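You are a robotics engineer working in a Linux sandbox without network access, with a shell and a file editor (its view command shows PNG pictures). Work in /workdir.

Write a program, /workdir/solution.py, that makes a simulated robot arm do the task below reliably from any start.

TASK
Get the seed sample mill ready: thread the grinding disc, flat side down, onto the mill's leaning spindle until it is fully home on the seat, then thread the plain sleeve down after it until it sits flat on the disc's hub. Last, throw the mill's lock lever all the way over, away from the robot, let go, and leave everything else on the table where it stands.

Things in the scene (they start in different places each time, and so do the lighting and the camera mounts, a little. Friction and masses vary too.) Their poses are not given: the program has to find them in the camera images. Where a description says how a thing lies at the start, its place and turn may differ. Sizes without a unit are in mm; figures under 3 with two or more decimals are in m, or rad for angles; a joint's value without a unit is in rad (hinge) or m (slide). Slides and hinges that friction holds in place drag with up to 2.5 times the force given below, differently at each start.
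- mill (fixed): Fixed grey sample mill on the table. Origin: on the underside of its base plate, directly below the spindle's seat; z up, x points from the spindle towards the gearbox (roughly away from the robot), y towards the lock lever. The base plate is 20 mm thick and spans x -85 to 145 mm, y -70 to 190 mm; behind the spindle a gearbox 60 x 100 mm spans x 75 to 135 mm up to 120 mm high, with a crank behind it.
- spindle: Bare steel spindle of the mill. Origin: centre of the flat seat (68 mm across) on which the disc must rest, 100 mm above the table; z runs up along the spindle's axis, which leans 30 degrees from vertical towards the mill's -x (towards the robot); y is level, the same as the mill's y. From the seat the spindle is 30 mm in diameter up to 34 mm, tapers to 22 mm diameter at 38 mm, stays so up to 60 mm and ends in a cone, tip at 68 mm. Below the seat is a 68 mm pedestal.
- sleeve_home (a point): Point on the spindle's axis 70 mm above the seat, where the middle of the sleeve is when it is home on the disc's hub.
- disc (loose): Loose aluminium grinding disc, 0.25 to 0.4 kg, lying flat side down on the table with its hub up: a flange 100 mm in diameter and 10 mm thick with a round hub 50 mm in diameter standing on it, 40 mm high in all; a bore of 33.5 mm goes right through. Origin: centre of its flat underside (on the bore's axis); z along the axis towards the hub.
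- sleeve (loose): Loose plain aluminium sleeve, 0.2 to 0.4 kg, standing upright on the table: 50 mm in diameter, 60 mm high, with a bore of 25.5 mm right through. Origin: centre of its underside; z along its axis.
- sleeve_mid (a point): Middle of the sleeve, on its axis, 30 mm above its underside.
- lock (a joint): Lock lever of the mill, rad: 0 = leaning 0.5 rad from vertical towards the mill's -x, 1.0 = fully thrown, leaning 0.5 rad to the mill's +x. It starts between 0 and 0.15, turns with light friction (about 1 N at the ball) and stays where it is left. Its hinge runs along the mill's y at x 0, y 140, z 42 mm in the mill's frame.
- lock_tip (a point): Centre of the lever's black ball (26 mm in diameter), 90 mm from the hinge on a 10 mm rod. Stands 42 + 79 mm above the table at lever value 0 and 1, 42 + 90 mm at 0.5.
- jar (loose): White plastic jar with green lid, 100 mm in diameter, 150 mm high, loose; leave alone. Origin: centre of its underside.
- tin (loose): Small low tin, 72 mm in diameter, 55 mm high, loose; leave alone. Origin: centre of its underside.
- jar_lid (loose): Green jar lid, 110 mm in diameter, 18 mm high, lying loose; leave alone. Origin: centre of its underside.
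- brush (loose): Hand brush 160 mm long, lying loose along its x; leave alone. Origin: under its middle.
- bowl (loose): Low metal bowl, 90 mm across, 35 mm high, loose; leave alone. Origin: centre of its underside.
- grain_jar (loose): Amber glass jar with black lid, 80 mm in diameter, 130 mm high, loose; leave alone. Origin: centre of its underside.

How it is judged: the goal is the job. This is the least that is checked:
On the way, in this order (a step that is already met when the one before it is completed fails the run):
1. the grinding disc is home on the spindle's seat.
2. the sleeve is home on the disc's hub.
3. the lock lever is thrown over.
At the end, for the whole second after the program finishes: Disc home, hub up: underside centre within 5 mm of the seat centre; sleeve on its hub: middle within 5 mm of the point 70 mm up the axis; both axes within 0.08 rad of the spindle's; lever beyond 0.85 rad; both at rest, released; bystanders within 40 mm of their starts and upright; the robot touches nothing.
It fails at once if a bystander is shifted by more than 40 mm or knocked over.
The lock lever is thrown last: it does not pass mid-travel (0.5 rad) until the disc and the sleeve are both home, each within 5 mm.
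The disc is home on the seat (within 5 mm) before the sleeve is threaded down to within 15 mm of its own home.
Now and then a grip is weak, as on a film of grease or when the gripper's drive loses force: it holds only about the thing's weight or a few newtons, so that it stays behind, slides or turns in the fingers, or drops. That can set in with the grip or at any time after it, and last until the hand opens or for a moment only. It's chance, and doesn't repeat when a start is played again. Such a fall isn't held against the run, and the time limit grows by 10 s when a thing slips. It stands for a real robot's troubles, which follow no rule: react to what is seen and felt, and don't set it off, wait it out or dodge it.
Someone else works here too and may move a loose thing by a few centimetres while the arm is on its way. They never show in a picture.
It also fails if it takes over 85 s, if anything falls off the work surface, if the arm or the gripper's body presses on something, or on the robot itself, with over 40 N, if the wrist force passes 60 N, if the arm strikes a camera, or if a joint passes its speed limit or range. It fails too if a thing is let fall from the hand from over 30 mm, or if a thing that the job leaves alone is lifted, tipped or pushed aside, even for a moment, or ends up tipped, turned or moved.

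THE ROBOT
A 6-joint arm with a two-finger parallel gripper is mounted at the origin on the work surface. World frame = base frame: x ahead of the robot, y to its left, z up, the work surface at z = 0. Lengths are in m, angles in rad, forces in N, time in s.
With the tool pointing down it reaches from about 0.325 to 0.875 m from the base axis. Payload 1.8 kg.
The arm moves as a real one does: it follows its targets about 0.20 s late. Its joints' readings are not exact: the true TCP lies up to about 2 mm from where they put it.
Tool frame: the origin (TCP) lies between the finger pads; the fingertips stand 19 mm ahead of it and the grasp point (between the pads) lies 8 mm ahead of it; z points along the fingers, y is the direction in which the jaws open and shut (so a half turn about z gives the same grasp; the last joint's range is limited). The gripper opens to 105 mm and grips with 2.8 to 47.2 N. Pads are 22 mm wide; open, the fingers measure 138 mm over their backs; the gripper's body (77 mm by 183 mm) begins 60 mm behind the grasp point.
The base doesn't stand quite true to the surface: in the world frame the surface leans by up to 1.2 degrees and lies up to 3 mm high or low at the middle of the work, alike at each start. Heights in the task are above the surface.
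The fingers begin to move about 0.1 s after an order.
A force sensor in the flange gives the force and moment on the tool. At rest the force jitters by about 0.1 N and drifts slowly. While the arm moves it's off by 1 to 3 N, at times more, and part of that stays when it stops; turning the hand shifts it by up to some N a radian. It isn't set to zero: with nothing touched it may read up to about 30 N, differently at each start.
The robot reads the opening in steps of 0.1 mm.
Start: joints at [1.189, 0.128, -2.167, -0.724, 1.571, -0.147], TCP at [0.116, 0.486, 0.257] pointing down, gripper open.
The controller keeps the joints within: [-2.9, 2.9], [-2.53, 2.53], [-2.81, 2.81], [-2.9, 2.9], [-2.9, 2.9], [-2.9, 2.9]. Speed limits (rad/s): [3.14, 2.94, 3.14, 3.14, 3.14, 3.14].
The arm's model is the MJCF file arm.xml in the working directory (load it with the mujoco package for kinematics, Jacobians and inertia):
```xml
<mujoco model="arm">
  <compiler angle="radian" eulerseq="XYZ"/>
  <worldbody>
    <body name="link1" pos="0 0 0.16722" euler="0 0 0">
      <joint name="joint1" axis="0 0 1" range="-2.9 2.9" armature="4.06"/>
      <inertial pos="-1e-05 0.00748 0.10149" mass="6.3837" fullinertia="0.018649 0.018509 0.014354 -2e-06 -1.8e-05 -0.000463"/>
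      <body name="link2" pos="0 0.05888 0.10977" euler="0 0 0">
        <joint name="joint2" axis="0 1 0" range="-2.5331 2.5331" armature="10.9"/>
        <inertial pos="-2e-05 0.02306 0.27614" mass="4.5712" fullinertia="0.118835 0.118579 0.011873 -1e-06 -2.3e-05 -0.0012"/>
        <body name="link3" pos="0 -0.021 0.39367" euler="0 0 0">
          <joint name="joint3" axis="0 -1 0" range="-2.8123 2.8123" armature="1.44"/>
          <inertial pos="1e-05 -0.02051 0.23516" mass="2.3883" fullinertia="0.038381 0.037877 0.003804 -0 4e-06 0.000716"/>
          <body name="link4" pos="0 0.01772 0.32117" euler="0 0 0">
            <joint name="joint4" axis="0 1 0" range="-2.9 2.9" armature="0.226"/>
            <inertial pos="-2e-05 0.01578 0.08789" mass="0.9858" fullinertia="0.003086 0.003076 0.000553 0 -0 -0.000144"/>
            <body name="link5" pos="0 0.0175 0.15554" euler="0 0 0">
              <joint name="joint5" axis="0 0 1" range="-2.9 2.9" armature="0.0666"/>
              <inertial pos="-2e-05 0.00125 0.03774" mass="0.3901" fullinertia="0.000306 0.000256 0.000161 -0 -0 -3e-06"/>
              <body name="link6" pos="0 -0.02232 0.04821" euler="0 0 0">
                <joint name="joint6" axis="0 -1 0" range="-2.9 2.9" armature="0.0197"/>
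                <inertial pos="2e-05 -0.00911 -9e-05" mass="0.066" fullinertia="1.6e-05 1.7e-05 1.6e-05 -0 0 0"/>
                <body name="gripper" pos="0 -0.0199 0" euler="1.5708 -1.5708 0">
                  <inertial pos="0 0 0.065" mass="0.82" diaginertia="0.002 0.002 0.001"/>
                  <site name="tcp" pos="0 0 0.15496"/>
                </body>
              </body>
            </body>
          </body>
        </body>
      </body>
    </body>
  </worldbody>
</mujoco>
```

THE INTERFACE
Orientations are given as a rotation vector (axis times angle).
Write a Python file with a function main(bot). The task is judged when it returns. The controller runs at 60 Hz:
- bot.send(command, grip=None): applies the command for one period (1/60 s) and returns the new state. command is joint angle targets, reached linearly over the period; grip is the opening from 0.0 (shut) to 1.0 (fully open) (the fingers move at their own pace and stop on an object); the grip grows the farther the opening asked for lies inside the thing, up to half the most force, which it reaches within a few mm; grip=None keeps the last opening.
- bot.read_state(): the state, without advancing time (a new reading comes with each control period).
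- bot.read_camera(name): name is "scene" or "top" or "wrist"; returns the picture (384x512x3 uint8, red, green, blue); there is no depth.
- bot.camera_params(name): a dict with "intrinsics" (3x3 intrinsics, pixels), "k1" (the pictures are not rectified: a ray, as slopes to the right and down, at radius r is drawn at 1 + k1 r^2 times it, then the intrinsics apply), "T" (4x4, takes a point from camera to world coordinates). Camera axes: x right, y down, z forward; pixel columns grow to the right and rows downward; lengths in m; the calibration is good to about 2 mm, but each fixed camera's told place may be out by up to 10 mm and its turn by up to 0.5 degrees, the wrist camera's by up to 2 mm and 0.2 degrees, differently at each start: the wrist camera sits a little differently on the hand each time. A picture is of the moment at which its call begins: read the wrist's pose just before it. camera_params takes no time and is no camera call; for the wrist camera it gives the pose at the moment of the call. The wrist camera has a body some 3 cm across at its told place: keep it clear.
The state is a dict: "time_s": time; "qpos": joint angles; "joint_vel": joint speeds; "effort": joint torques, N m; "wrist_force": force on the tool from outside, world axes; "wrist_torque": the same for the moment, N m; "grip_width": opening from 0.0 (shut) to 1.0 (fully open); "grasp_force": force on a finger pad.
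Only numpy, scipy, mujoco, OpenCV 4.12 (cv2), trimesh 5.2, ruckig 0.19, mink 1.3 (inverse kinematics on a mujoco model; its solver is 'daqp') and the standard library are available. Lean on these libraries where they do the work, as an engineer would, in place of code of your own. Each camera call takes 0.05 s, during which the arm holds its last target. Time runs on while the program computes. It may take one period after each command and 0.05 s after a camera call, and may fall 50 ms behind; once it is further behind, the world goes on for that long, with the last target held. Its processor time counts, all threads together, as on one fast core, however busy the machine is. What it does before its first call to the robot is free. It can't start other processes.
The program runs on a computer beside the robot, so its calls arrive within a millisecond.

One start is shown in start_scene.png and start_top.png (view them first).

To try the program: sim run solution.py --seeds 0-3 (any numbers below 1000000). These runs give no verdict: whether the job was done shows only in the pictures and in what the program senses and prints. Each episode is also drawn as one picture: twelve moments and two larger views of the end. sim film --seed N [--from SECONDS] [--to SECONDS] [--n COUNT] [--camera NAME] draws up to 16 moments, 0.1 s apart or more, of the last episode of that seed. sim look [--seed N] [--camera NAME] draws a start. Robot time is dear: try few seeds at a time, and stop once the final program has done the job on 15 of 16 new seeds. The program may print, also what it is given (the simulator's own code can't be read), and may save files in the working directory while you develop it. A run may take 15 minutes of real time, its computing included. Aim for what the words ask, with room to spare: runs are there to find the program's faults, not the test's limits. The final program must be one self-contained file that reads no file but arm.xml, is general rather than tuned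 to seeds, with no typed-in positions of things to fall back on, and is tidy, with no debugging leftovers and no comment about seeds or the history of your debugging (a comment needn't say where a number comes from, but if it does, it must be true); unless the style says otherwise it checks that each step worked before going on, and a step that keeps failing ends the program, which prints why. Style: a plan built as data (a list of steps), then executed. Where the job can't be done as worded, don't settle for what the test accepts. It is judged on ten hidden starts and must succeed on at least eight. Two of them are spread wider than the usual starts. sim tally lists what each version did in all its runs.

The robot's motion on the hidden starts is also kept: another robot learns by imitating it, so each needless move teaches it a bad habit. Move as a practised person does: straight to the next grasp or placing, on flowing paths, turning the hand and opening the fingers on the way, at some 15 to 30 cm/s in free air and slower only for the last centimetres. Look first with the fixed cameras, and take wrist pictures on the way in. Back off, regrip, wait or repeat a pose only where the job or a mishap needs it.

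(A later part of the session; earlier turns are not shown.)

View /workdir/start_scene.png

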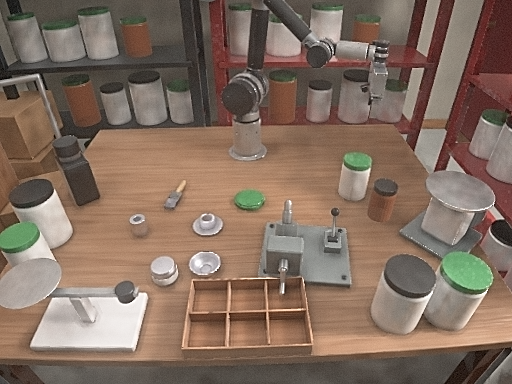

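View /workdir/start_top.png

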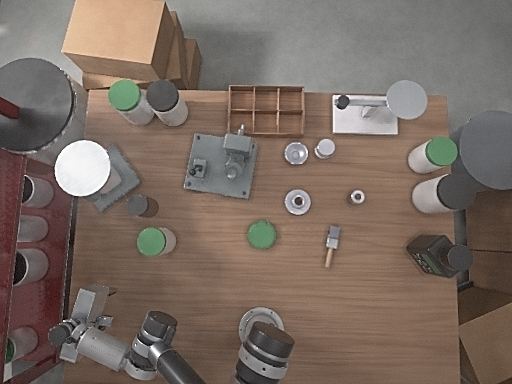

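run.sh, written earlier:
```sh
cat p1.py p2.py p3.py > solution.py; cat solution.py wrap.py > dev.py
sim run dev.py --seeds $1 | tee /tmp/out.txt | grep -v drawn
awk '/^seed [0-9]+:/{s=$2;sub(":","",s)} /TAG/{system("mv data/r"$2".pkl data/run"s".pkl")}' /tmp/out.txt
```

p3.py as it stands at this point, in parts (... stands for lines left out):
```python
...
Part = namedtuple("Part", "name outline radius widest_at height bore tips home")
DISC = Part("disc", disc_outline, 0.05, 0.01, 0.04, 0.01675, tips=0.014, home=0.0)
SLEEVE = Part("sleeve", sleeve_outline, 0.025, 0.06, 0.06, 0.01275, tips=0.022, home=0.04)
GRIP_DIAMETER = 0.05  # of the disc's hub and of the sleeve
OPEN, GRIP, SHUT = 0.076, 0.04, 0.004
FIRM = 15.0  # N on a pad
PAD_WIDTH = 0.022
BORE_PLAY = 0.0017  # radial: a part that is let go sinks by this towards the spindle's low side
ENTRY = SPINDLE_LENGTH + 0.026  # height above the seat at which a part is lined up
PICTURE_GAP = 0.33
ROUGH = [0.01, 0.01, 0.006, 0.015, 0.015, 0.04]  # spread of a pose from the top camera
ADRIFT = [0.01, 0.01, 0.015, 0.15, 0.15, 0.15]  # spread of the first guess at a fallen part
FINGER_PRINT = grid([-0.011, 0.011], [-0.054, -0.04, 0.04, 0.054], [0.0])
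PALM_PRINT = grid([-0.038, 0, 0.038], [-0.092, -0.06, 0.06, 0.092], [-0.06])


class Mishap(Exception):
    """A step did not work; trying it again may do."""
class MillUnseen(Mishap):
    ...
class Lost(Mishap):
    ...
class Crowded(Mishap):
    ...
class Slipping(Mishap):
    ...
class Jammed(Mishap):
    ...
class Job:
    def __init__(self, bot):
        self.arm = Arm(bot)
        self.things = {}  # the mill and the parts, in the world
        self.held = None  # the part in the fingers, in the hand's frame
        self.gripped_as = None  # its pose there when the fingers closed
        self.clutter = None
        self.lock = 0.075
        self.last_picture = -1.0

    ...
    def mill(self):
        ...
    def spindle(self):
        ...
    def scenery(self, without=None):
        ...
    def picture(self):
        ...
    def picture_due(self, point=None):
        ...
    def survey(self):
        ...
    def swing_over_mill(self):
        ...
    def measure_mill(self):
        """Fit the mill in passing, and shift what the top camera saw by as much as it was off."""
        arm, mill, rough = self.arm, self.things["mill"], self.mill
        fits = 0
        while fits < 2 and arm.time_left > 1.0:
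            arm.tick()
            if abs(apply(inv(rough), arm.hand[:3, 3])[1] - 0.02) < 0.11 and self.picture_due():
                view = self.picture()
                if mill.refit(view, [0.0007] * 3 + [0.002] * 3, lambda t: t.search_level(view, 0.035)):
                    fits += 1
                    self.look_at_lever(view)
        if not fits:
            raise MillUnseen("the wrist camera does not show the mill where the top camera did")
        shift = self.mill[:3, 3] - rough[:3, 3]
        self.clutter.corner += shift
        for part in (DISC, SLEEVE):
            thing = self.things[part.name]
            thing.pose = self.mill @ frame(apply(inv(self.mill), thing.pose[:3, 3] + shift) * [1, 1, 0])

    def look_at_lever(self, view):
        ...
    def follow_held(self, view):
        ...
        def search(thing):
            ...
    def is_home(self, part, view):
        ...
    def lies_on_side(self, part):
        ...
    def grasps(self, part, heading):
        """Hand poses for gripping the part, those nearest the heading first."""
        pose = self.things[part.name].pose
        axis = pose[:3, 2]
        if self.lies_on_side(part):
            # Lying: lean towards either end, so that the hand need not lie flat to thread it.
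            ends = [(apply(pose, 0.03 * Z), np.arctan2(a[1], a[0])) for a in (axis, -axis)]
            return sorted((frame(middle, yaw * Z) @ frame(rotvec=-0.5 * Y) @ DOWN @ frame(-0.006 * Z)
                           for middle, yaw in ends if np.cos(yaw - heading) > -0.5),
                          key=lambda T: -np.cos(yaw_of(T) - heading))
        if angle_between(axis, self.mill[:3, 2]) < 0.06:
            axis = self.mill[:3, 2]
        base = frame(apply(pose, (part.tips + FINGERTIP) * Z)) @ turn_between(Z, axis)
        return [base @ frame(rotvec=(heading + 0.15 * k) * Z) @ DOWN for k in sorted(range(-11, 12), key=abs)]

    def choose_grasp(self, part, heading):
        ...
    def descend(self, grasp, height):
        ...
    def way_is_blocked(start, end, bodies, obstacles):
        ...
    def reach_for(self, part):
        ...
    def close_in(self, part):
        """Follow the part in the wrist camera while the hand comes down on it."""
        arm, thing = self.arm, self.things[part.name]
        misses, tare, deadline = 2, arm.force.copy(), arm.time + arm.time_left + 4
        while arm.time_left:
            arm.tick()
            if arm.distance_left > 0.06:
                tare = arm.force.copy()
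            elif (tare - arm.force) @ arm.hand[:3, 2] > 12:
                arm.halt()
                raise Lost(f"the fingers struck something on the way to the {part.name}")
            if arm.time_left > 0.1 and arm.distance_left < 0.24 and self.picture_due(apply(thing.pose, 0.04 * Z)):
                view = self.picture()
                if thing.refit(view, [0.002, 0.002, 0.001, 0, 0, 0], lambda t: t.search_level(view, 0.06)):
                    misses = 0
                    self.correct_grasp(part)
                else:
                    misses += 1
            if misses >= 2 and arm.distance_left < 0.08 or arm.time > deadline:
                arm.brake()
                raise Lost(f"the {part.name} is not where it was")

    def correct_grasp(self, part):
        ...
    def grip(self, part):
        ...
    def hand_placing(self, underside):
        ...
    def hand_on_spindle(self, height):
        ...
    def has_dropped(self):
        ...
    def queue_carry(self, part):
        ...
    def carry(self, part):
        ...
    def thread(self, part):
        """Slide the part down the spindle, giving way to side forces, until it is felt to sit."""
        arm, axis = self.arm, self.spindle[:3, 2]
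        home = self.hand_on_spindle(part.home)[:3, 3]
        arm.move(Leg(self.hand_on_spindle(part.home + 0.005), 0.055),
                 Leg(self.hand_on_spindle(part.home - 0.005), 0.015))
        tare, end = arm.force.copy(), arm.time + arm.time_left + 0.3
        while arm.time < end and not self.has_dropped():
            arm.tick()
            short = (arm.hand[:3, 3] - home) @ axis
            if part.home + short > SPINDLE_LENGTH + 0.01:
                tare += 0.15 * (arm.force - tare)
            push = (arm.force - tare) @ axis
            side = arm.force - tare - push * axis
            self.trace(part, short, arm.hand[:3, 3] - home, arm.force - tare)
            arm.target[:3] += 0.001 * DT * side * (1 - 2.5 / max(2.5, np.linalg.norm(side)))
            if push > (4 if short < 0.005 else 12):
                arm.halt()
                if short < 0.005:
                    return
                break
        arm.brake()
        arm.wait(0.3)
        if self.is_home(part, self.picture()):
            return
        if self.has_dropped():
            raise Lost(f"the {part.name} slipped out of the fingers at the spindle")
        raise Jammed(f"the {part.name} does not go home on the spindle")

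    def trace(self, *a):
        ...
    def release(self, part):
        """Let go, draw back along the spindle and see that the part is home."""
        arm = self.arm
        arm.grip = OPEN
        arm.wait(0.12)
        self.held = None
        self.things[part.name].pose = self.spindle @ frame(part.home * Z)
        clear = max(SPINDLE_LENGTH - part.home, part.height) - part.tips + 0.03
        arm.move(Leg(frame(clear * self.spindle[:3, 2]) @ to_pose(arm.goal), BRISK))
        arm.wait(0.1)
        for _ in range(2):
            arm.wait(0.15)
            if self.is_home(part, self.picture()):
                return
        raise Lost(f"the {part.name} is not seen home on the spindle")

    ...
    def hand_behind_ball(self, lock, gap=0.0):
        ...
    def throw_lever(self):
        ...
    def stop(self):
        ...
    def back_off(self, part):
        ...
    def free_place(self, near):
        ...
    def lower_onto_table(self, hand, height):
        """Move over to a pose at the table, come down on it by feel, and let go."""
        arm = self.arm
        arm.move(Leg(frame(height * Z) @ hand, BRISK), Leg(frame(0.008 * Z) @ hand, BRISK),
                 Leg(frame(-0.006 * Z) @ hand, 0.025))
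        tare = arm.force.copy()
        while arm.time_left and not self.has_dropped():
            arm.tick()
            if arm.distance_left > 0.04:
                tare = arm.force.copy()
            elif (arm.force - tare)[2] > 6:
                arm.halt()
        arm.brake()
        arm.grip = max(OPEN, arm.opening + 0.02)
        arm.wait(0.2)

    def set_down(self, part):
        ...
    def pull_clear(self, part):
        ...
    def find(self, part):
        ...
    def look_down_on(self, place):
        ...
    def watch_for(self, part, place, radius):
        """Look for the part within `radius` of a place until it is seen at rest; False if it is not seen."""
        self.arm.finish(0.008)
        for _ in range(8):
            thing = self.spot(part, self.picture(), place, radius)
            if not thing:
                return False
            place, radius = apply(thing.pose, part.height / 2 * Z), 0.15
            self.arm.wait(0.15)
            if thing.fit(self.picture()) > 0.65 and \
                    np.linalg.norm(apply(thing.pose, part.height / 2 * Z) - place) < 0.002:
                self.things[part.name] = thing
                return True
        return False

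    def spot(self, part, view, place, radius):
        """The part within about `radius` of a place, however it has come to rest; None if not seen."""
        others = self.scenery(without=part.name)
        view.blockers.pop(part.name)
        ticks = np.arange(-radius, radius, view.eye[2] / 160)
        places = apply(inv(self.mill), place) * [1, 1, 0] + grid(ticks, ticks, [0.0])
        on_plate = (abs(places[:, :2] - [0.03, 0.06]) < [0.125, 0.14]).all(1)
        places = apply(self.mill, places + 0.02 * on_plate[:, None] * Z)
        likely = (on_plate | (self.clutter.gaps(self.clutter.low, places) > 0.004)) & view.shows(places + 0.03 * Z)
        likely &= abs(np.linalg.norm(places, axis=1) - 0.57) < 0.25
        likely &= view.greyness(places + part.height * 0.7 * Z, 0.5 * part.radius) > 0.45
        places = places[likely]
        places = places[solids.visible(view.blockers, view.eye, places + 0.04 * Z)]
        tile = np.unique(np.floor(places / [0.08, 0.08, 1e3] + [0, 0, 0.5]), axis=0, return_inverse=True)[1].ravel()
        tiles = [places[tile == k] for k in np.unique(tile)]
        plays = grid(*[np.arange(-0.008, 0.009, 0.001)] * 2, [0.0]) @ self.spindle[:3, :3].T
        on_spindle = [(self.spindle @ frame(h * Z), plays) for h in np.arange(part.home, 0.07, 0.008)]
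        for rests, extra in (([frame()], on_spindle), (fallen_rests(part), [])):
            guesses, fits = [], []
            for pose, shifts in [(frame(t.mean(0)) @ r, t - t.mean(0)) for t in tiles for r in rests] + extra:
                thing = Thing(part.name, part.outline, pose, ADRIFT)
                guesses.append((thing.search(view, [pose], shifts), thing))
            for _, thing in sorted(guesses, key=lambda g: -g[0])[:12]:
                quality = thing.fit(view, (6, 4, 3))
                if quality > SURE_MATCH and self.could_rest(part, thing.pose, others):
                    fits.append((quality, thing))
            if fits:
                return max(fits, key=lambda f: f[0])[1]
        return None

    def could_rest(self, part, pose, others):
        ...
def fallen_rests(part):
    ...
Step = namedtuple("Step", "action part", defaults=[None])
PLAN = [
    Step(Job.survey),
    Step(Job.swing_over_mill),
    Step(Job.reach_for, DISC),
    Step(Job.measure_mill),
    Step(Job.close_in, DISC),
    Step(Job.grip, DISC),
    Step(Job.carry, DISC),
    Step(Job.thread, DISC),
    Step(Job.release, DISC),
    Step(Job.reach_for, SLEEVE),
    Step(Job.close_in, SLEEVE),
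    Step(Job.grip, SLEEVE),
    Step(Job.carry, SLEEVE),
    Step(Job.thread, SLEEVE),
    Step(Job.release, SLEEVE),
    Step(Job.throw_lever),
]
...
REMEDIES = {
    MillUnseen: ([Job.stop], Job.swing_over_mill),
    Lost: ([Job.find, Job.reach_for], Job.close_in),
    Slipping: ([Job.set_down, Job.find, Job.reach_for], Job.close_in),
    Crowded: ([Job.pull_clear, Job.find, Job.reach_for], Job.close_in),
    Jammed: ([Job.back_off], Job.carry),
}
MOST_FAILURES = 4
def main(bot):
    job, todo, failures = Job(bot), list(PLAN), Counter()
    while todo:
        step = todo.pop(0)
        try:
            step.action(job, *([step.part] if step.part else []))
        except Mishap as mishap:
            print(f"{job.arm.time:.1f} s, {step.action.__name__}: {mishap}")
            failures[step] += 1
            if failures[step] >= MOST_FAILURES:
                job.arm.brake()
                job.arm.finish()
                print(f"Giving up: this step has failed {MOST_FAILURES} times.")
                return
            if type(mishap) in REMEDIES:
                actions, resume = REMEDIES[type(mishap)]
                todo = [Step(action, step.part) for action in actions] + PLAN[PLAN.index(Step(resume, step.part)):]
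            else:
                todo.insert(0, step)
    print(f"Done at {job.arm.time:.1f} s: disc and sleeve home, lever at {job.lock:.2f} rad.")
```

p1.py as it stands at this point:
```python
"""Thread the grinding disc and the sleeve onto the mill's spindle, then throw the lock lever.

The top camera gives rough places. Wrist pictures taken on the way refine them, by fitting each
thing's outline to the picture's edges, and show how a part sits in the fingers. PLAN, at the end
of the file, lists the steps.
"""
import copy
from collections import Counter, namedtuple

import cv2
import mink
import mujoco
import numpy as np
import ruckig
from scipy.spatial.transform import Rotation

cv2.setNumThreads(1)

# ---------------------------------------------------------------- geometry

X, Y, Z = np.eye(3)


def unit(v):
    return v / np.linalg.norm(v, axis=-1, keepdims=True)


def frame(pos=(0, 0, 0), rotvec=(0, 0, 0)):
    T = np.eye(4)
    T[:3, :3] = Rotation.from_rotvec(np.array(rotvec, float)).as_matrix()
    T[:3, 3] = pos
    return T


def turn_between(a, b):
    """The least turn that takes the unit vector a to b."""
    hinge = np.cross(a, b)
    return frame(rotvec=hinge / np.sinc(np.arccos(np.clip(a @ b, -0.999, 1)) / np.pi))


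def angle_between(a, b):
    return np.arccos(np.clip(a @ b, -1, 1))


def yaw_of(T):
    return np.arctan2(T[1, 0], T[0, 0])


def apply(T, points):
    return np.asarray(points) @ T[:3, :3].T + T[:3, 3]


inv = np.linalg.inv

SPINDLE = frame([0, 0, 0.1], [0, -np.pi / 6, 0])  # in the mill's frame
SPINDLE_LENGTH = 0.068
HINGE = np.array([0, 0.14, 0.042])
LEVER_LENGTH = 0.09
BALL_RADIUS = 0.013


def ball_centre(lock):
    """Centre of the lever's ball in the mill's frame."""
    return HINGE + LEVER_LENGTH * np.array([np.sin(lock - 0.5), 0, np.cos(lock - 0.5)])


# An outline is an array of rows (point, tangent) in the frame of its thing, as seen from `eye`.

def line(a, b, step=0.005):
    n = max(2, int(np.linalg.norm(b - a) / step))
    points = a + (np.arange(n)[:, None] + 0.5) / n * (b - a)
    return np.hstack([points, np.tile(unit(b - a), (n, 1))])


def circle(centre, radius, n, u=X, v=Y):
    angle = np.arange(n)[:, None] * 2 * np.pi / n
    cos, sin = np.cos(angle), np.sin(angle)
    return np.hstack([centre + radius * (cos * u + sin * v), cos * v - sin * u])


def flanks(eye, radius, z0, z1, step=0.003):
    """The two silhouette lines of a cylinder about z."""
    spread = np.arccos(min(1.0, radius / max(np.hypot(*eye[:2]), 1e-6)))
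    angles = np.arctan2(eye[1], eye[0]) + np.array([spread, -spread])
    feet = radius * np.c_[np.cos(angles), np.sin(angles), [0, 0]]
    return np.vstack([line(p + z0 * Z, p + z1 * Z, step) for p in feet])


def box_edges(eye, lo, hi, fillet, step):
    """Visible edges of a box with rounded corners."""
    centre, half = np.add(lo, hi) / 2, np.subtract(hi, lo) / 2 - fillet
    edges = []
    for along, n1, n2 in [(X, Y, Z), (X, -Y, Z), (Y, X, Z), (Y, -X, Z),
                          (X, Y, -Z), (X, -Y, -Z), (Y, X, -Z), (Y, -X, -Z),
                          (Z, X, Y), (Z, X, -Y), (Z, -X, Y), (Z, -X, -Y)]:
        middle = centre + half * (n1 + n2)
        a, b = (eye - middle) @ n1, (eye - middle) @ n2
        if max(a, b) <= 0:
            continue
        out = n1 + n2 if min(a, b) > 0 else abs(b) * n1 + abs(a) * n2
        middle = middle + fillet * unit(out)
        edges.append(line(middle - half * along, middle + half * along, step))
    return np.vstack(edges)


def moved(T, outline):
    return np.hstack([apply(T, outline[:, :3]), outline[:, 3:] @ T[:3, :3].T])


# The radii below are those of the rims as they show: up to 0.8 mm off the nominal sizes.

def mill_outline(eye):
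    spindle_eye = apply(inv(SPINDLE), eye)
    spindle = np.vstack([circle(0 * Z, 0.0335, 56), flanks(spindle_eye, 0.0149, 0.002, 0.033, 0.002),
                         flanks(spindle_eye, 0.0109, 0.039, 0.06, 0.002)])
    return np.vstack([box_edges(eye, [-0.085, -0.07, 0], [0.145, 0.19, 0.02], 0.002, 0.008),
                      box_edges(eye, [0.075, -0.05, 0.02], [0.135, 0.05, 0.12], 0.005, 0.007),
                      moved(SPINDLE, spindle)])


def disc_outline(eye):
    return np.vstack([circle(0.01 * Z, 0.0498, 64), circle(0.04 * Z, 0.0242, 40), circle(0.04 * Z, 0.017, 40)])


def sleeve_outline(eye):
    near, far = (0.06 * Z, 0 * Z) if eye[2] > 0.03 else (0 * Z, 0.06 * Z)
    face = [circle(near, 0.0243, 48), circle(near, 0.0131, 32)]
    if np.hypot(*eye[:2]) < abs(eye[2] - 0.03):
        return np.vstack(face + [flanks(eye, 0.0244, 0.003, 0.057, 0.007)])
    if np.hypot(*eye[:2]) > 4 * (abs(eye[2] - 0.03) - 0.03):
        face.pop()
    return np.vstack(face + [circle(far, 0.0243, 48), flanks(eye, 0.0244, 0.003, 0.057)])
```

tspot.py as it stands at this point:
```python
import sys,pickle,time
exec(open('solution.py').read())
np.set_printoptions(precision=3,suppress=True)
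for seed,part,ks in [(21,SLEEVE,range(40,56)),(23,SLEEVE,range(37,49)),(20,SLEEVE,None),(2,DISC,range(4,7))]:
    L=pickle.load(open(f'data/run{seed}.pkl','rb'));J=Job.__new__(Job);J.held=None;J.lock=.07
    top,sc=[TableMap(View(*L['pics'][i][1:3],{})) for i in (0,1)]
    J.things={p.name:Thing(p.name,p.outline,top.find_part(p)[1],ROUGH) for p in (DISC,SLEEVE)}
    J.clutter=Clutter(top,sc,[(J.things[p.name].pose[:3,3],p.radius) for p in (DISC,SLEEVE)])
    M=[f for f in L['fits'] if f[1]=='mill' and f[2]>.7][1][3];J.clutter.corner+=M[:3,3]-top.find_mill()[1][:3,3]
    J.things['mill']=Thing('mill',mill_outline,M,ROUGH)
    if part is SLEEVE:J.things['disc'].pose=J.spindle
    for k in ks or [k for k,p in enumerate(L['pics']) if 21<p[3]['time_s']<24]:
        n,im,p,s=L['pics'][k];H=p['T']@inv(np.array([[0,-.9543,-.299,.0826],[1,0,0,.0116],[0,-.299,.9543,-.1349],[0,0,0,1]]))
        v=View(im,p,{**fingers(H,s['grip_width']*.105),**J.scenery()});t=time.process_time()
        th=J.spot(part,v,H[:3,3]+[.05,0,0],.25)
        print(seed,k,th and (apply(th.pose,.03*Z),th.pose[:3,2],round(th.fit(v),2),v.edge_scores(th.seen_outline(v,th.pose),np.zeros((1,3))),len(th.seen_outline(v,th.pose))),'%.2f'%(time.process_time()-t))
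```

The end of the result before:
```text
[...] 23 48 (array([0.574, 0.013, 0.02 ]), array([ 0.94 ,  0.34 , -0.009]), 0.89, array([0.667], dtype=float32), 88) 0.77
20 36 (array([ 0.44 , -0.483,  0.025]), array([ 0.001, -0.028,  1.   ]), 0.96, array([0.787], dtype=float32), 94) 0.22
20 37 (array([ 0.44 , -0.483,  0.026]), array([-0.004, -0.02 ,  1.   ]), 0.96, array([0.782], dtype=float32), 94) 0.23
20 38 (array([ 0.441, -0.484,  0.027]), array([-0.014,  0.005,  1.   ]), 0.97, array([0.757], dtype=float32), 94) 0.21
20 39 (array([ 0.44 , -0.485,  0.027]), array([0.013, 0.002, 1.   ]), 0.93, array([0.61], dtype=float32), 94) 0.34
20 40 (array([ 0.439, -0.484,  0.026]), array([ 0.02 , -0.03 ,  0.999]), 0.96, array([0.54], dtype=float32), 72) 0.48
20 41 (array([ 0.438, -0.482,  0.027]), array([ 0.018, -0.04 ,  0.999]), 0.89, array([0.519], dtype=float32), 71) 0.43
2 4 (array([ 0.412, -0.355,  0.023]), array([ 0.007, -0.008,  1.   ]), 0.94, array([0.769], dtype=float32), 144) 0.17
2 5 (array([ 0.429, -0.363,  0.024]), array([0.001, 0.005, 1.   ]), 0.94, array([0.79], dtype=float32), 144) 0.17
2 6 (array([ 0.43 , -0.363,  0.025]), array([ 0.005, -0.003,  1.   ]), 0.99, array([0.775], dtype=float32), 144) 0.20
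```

```bash
cd /workdir; python - <<'E'
s=open('p3.py').read()
s=s.replace('''        on_plate = (abs(places[:, :2] - [0.03, 0.06]) < [0.125, 0.14]).all(1)
''','''        inset = [0.115, 0.13] - abs(places[:, :2] - [0.03, 0.06])
        on_plate = (inset.min(1) > -0.01) & (inset.max(1) > 0.045)  # its corners look like a lying sleeve
''')
s=s.replace('''        self.clutter = None
''','''        self.clutter = None
        self.finished = set()  # the parts seen home and let go
''')
s=s.replace('''            if self.is_home(part, self.picture()):
                return
        raise Lost(f"the {part.name} is not seen''','''            if self.is_home(part, self.picture()):
                self.finished.add(part)
                return
        raise Lost(f"the {part.name} is not seen''')
s=s.replace('''            thing = self.spot(part, self.picture(), place, radius)
''','''            view = self.picture()
            if self.is_home(part, view):
                self.finished.add(part)
                return True
            thing = self.spot(part, view, place, radius)
''')
s=s.replace('''        step = todo.pop(0)
''','''        step = todo.pop(0)
        if step.part in job.finished:
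            continue
''')
open('p3.py','w').write(s)
E
bash run.sh 21-23 "('sleeve',(0.8,1.6),56,.25),"
```

```text
seed 21: ran (32.72 s, 1.02 s of it while the program computed)
  peaks (forces smoothed over 0.04 s; joint_speed as a share of its limit): {'wrist_N': 33.52, 'joint_speed': 0.75}
  printed:
    inject sleeve left 1.01 at 16.2
    16.6 s, carry: the sleeve is slipping in the fingers
    Done at 31.1 s: disc and sleeve home, lever at 1.00 rad.
    TAG 010400
seed 22: ran (34.72 s, 0.83 s of it while the program computed)
  peaks (forces smoothed over 0.04 s; joint_speed as a share of its limit): {'wrist_N': 19.31, 'joint_speed': 0.62}
  printed:
    inject sleeve left 1.35 at 14.8
    15.2 s, carry: the sleeve is slipping in the fingers
    18.0 s, close_in: the fingers struck something on the way to the sleeve
    21.2 s, carry: the sleeve is slipping in the fingers
    26.1 s, carry: the sleeve is slipping in the fingers
    32.6 s, carry: the sleeve is slipping in the fingers
    Giving up: this step has failed 4 times.
    TAG 939180
seed 23: ran (28.97 s, 0.51 s of it while the program computed)
  peaks (forces smoothed over 0.04 s; joint_speed as a share of its limit): {'wrist_N': 29.54, 'joint_speed': 0.75}; upsets: ['disc was moved 27 mm at 3.1 s']
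  printed:
    inject sleeve left 1.49 at 15.5
    15.9 s, carry: the sleeve is slipping in the fingers
    Done at 27.4 s: disc and sleeve home, lever at 0.99 rad.
    TAG 699204
3 run
```

```bash
cd /workdir; python ana.py 22 fp 15.3 22.5; cp /tmp/o.png /tmp/o2.png;  python ana.py 22 l 17.2 18.4; python ana.py 21 ftp 17 27
```

View /tmp/o2.png

```text
26 15.69 sleeve 0.77 [549.5 -95.0   7.5] [50.6 26.8] 
27 16.01 sleeve 0.83 [549.3 -94.9   8.0] [50.7 26.4] 
28 16.36 sleeve 0.85 [549.5 -95.3   8.0] [50.8 26.3] 
29 16.71 sleeve 0.91 [ 553.7 -103.7    8.2] [50.9 26.1] 
30 17.06 sleeve 0.75 [ 553.0 -102.4    8.6] [51.0 26.0] 
31 17.41 sleeve 0.65 [ 551.8 -101.9    9.8] [51.0 25.9] 
32 17.76 sleeve 0.64 [ 550.6 -102.4   12.5] [51.1 25.8] 
33 19.14 sleeve 0.77 [ 551.5 -101.8   12.5] [50.8 25.8] 
34 19.36 sleeve 0.77 [ 551.5 -101.8   12.7] [50.8 25.8] 
35 19.71 sleeve 0.78 [ 551.5 -101.6   12.8] [50.8 25.8] 
36 20.06 sleeve 0.74 [ 551.8 -101.7   12.3] [50.9 25.7] 
37 20.41 sleeve 0.72 [ 551.6 -101.9   12.0] [50.9 25.7] 
38 21.18 sleeve 0.87 [26.4  1.2 11.2] [-48.6   0.0] 
39 21.49 sleeve 0.91 [26.7  1.0 11.2] [-49.1   0.3] 
17.23 [ 536.7 -103.6   94.0] [ 16.1  -0.2 -27.7] 76 76.1 0.0 [ -8.0 -17.1 -29.6]
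17.29 [ 540.7 -105.3   83.8] [ 16.6   4.4 -27.3] 76 76.1 0.0 [ -7.6 -16.8 -31.2]
17.36 [ 545.2 -105.0   74.0] [ 16.6   6.7 -26.9] 76 76.1 0.0 [ -5.7 -15.4 -31.8]
17.48 [ 553.1 -100.8   56.4] [ 14.8   5.8 -22.1] 76 76.1 0.0 [ -7.4 -16.1 -32.4]
17.54 [556.8 -98.3  46.9] [ 12.9   4.5 -16.5] 76 76.1 0.0 [ -7.3 -16.3 -31.3]
17.61 [560.0 -96.1  39.0] [ 10.9   3.3 -11.4] 76 76.1 0.0 [ -6.0 -16.4 -31.0]
17.68 [562.8 -94.5  32.9] [ 9.4  2.6 -8.2] 76 76.1 0.0 [ -5.8 -15.9 -31.6]
17.74 [565.7 -93.4  29.1] [ 8.0  2.5 -7.7] 76 76.1 0.0 [ -6.4 -16.6 -31.1]
17.86 [570.5 -92.0  24.9] [ 5.1  2.1 -7.5] 76 76.1 0.0 [ -7.1 -16.0 -30.4]
17.93 [572.5 -91.2  22.4] [ 3.0  1.3 -4.8] 76 76.1 0.0 [ -7.0 -16.1 -30.6]
17.99 [573.8 -90.5  20.1] [ 1.3  0.4 -1.5] 76 76.1 0.6 [ -7.7 -15.9 -30.8]
18.06 [574.3 -90.3  19.6] [-0.0 -0.0  0.0] 76 76.1 7.6 [-21.5 -19.5 -15.7]
18.12 [574.3 -90.3  19.6] [-0.1  0.0  0.3] 76 76.1 6.8 [-20.2 -18.8 -17.2]
18.19 [574.4 -90.3  19.7] [-0.1  0.0  2.1] 76 76.1 6.6 [-20.2 -18.9 -17.7]
18.26 [574.4 -90.3  19.7] [-0.1  0.0  6.4] 76 76.1 6.6 [-20.2 -18.8 -17.7]
18.32 [574.4 -90.3  19.7] [-0.1  0.0 13.6] 76 76.1 4.5 [-16.8 -17.2 -22.6]
18.39 [575.4 -90.7  22.1] [-1.1  0.4 20.9] 76 76.1 0.0 [ -5.3 -15.1 -32.0]
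31 18.07 sleeve 0.85 [450.2 379.1  45.4] [57.1  1.9] 
33 19.71 sleeve 0.95 [512.8  -0.5  18.3] [57.1  2.9] 
34 20.22 sleeve 0.91 [512.8  -0.8  17.3] [57.1  2.9] 
35 20.80 sleeve 0.94 [513.0  -1.5  17.5] [57.1  2.9] 
36 21.15 sleeve 0.69 [512.5  -1.8  18.1] [57.1  2.9] 
37 21.50 sleeve 0.84 [511.7  -2.2  19.9] [57.1  2.9] 
38 21.85 sleeve 0.64 [512.3  -2.5  18.8] [57.1  2.9] 
39 22.60 sleeve 0.73 [26.8 -0.2 18.1] [-51.5   0.0] 
40 22.95 sleeve 0.73 [26.8 -0.1 17.8] [-51.3   0.1] 
41 23.30 sleeve 0.75 [26.7 -0.0 17.9] [-51.3   0.1] 
42 23.65 sleeve 0.78 [26.6 -0.0 18.0] [-51.3   0.0] 
43 24.00 sleeve 0.80 [25.3 -0.1 20.4] [-49.8   0.0] 
44 24.35 sleeve 0.80 [25.4 -0.1 20.3] [-49.9   0.1] 
44 24.35 mill 0.83 [464.8 237.1 141.6] [ 0.5 -0.6] 2.6
45 24.70 sleeve 0.88 [25.5 -0.0 19.9] [-49.8   0.0] 
45 24.70 mill 0.91 [464.8 237.2 141.8] [ 0.6 -0.6] 2.6
46 25.05 sleeve 0.78 [25.5 -0.0 19.7] [-49.8   0.0] 
46 25.05 mill 0.93 [465.3 236.6 141.7] [ 0.6 -0.5] 2.5
disc 8.62 [-1.2 -5.8 92.1] [-0.1 -0.0 -0.1]
disc 8.70 [-0.8 -3.3 92.4] [-0.1 -0.1 -0.3]
disc 8.78 [-0.4 -2.0 92.8] [-0.2 -0.0 -0.0]
disc 8.87 [ 0.3 -1.2 93.0] [-0.2 -0.0  0.1]
disc 8.95 [ 1.2 -0.7 91.9] [0.3 0.1 0.6]
disc 9.03 [ 1.3 -0.1 88.6] [0.1 0.2 0.2]
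disc 9.12 [ 0.4  0.6 83.6] [ 0.1 -0.1 -0.2]
disc 9.20 [-0.7  1.1 78.2] [ 0.4  0.7 -0.2]
disc 9.28 [-1.4  2.0 73.5] [-0.1  0.3  0.3]
disc 9.37 [-1.6  2.8 69.1] [-0.4  0.5  0.5]
disc 9.45 [-1.2  2.3 64.7] [-0.3  0.0 -0.0]
disc 9.53 [-0.7  1.5 60.1] [0.3 0.0 0.1]
disc 9.62 [-0.4  0.9 55.4] [ 0.1 -0.0  0.0]
disc 9.70 [-0.2  0.5 50.8] [ 0.5  0.3 -0.1]
disc 9.78 [-0.1  0.2 46.2] [-0.3  0.1  0.4]
disc 9.87 [ 0.0  0.1 41.6] [-0.3  0.1 -0.4]
disc 9.95 [ 0.0  0.0 37.1] [ 0.0 -0.4 -0.6]
disc 10.03 [ 0.1  0.0 32.5] [-0.1 -0.1 -0.3]
disc 10.12 [ 0.1  0.0 28.0] [0.1 0.0 0.3]
disc 10.20 [ 0.1  0.0 23.4] [-0.2 -0.8  0.4]
disc 10.28 [ 0.1  0.0 18.9] [-0.5 -0.3  0.4]
disc 10.37 [ 0.1  0.0 14.3] [-0.1  0.1  0.4]
disc 10.45 [-0.1 -0.0 10.1] [-0.1  0.1  0.1]
disc 10.53 [-0.4 -0.1  6.8] [-0.4 -0.6 -0.2]
disc 10.62 [-0.3 -0.1  4.9] [-0.1  0.1 -0.2]
disc 10.70 [ 0.0 -0.0  3.8] [ 0.1 -0.1  0.4]
disc 10.78 [0.2 0.0 2.7] [0.0 0.0 0.6]
disc 10.87 [0.3 0.1 1.4] [-0.2  0.1  0.4]
sleeve 25.37 [-0.8 -1.2 54.2] [ 0.1  0.1 -0.3]
sleeve 25.45 [-0.3 -0.6 54.2] [ 0.2 -0.2 -0.0]
sleeve 25.53 [ 0.2 -0.4 54.0] [ 0.2 -0.2  0.2]
sleeve 25.62 [ 0.4 -0.1 52.5] [0.3 0.0 0.3]
sleeve 25.70 [ 0.0  0.1 49.3] [-0.1  0.1 -0.1]
sleeve 25.78 [-0.2  0.6 45.2] [-0.1  0.3 -0.1]
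sleeve 25.87 [-0.3  1.1 40.7] [-0.1  0.4  0.2]
sleeve 25.95 [-0.6  1.5 36.2] [ 0.2  0.6 -0.1]
sleeve 26.03 [-0.8  2.0 31.8] [0.3 0.2 0.3]
sleeve 26.12 [-0.9  2.5 27.5] [ 0.6 -0.1  0.3]
sleeve 26.20 [-1.0  2.8 23.1] [ 0.0 -0.1  0.4]
sleeve 26.28 [-1.1  2.2 18.5] [-0.4 -1.7  0.9]
sleeve 26.37 [-0.6  1.7 13.8] [-0.2 -0.3  0.4]
sleeve 26.45 [-0.5  1.2  9.6] [ 0.4 -0.3 -0.2]
sleeve 26.53 [-0.6  0.6  6.6] [ 0.2  0.1 -0.5]
sleeve 26.62 [-0.4  0.3  4.8] [ 0.4  0.1 -0.3]
sleeve 26.70 [0.0 0.2 3.5] [-0.1 -0.0 -0.2]
sleeve 26.78 [0.2 0.1 2.4] [ 0.0 -0.1 -0.2]
```

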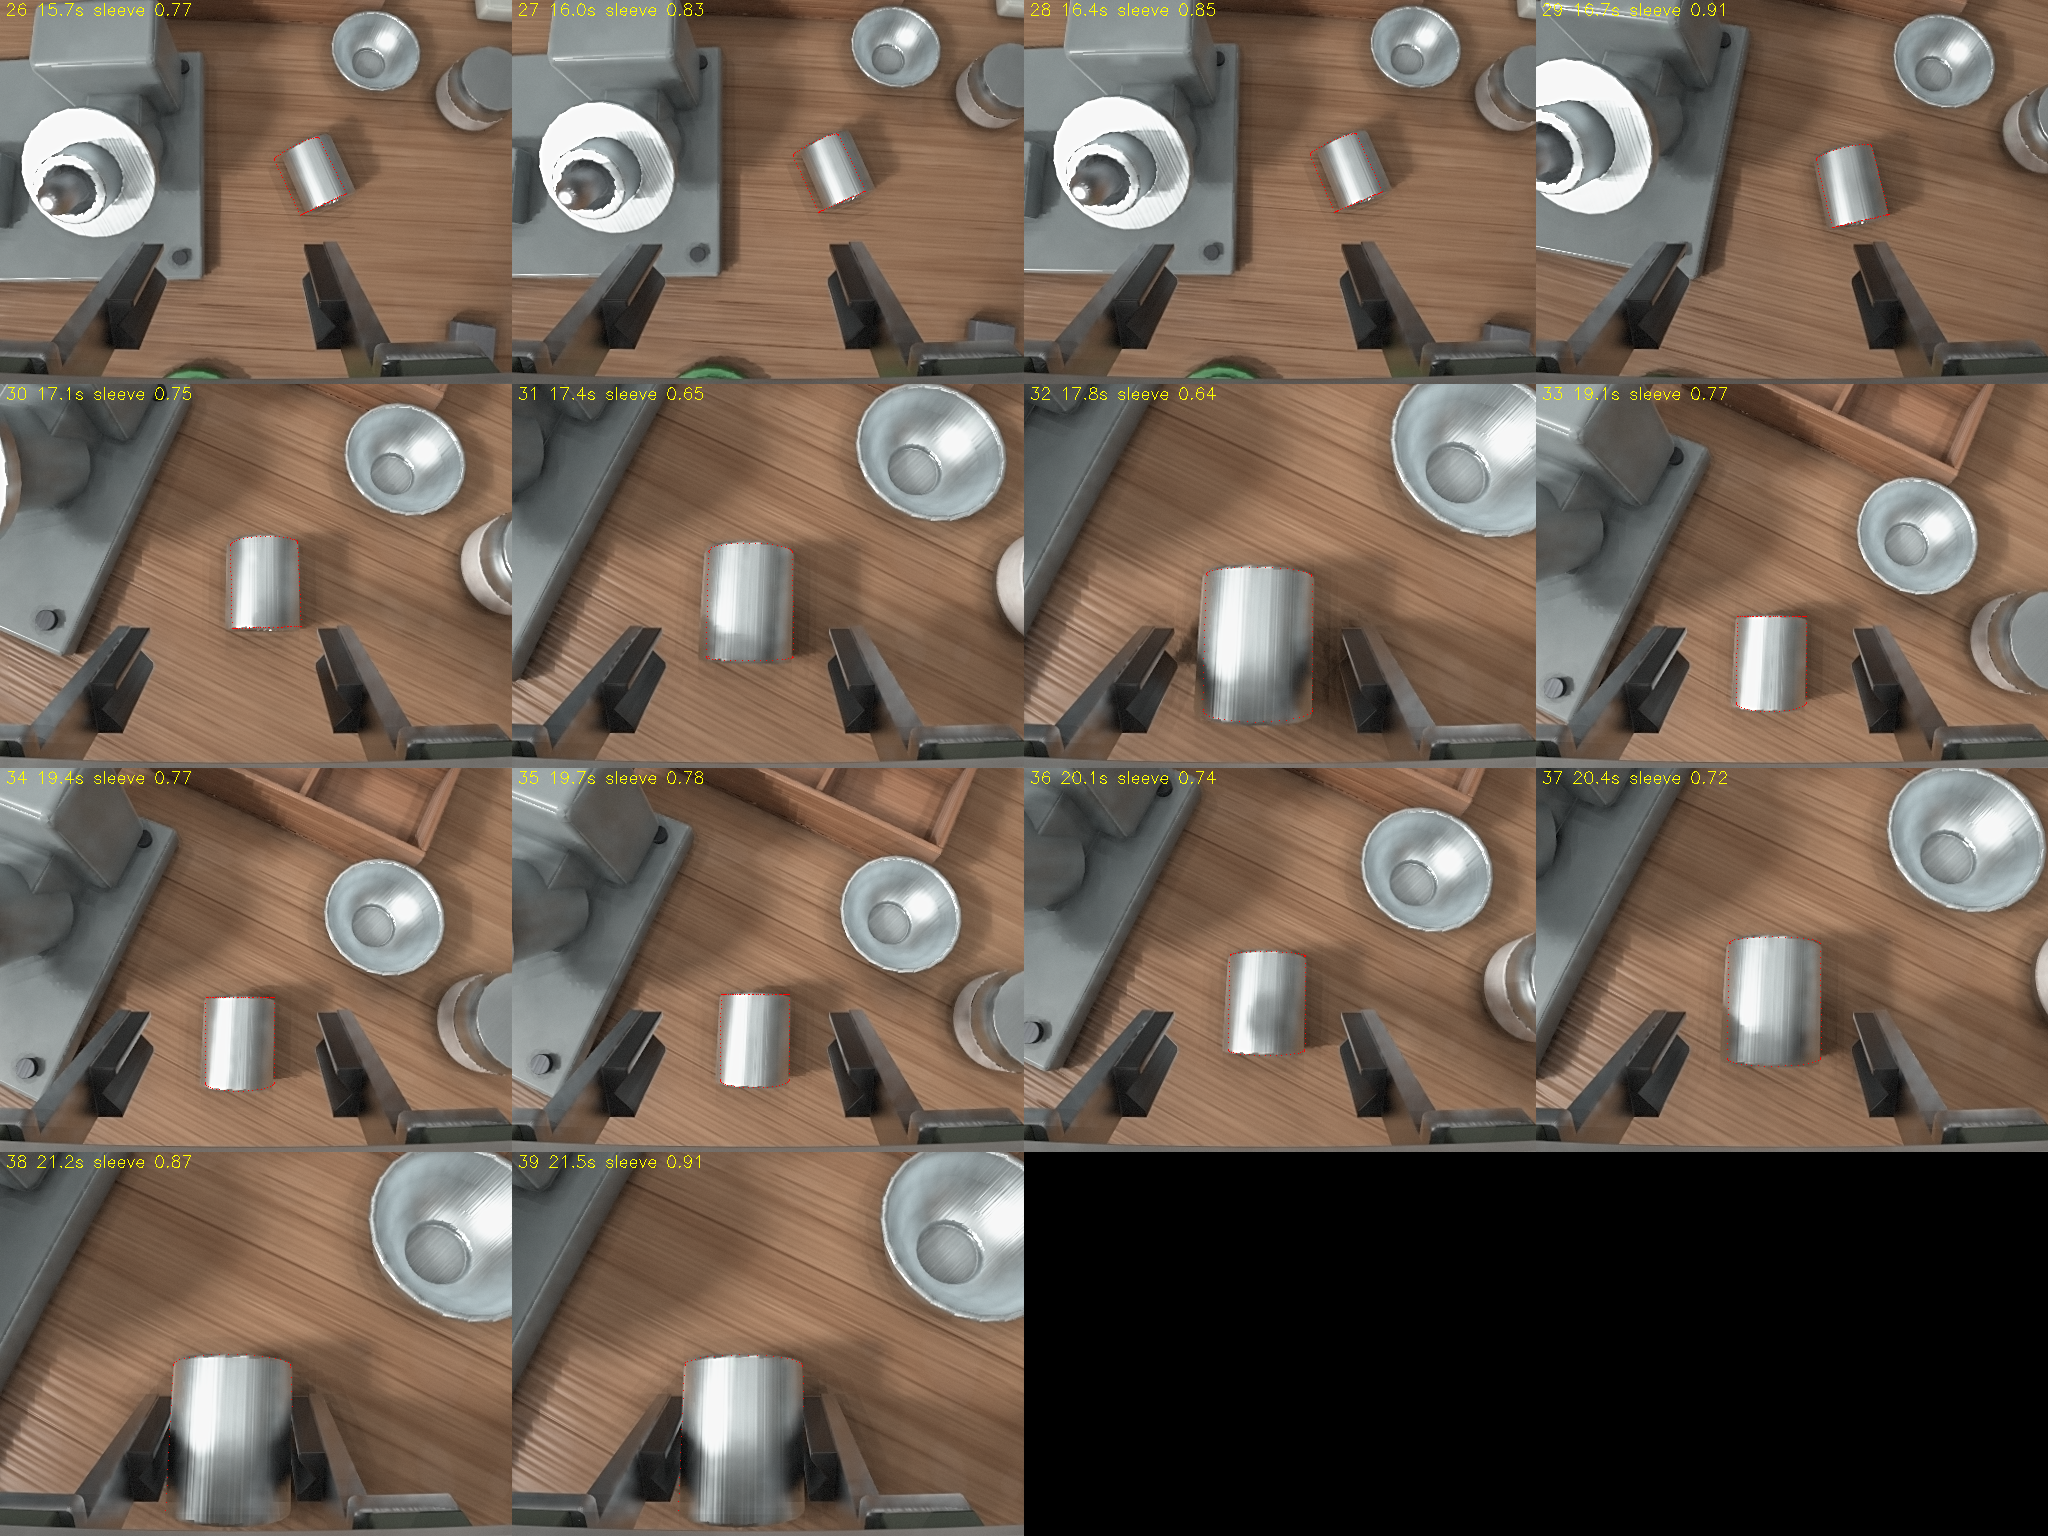

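```bash
cd /workdir; python - <<'E'
s=open('p1.py').read()
s=s.replace('circle(far, 0.0243, 48), flanks(eye, 0.0244, 0.003, 0.057)])','circle(far, 0.0243, 48), flanks(eye, 0.023, 0.003, 0.057)])')
s=s.replace("# The radii below are those of the rims as they show: up to 0.8 mm off the nominal sizes.","# The radii below are those that show in the pictures: rims lie a little inside the nominal sizes,\n# and so do the flanks of a sleeve on its side, which mirror the table.")
open('p1.py','w').write(s)
s=open('p3.py').read()
s=s.replace("ADRIFT = [0.01, 0.01, 0.015, 0.15, 0.15, 0.15]  # spread of the first guess at a fallen part","ADRIFT = [0.01, 0.01, 0.015, 0.15, 0.15, 0.15]  # of the first guess at a fallen part\nLEVEL = [0.01, 0.01, 0.001, 0.01, 0.01, 0.15]  # of one that lies flat on the table or the plate")
s=s.replace("thing = Thing(part.name, part.outline, pose, ADRIFT)","thing = Thing(part.name, part.outline, pose, LEVEL if abs(pose[2, 2]) < 0.1 else ADRIFT)")
s=s.replace("[0.002, 0.002, 0.001, 0, 0, 0]","[0.002, 0.002, 0.0004, 0, 0, 0]").replace("frame(-0.006 * Z)\n                           for","frame(-0.008 * Z)\n                           for")
open('p3.py','w').write(s)
E
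cat > plot.py <<'E'
import sys,pickle,numpy as np,cv2,base
K=base.Kin();rows=[]
for seed in sys.argv[1:]:
    L=pickle.load(open(f'data/run{seed}.pkl','rb'))['log'];t=np.array([l[2]['time_s'] for l in L])
    P=np.array([K.fk(l[2]['qpos'])[:3,3] for l in L]);v=np.linalg.norm(P[2:]-P[:-2],axis=1)/(t[2:]-t[:-2])
    F=np.array([l[2]['wrist_force'] for l in L]);F=np.linalg.norm(F-np.array([np.median(F[max(0,i-45):i+1],0) for i in range(len(F))]),axis=1)
    J=np.array([abs(l[2]['joint_vel']).max() for l in L]);G=np.array([l[2]['grip_width'] for l in L])
    im=np.full((420,1900,3),255,np.uint8);sx=1880/t[-1]
    for s in range(int(t[-1])+1): cv2.line(im,(int(s*sx),0),(int(s*sx),420),(225,)*3);cv2.putText(im,str(s),(int(s*sx),415),0,.4,(0,0,0))
    for y in (100,200,300,400): cv2.line(im,(0,y),(1900,y),(200,)*3)
    for tt,y,c in [(t[1:-1],v*1000,(255,0,0)),(t,P[:,2]*1000,(0,150,0)),(t,F*10,(0,0,255)),(t,J*100,(200,0,200)),(t,G*105,(0,0,0))]:
        cv2.polylines(im,[np.c_[tt*sx,400-y].astype(np.int32)],False,c,1,cv2.LINE_AA)
    rows.append(im)
cv2.imwrite('/tmp/o.png',np.vstack(rows))
E
python plot.py 3 21 23
```

View /tmp/o.png

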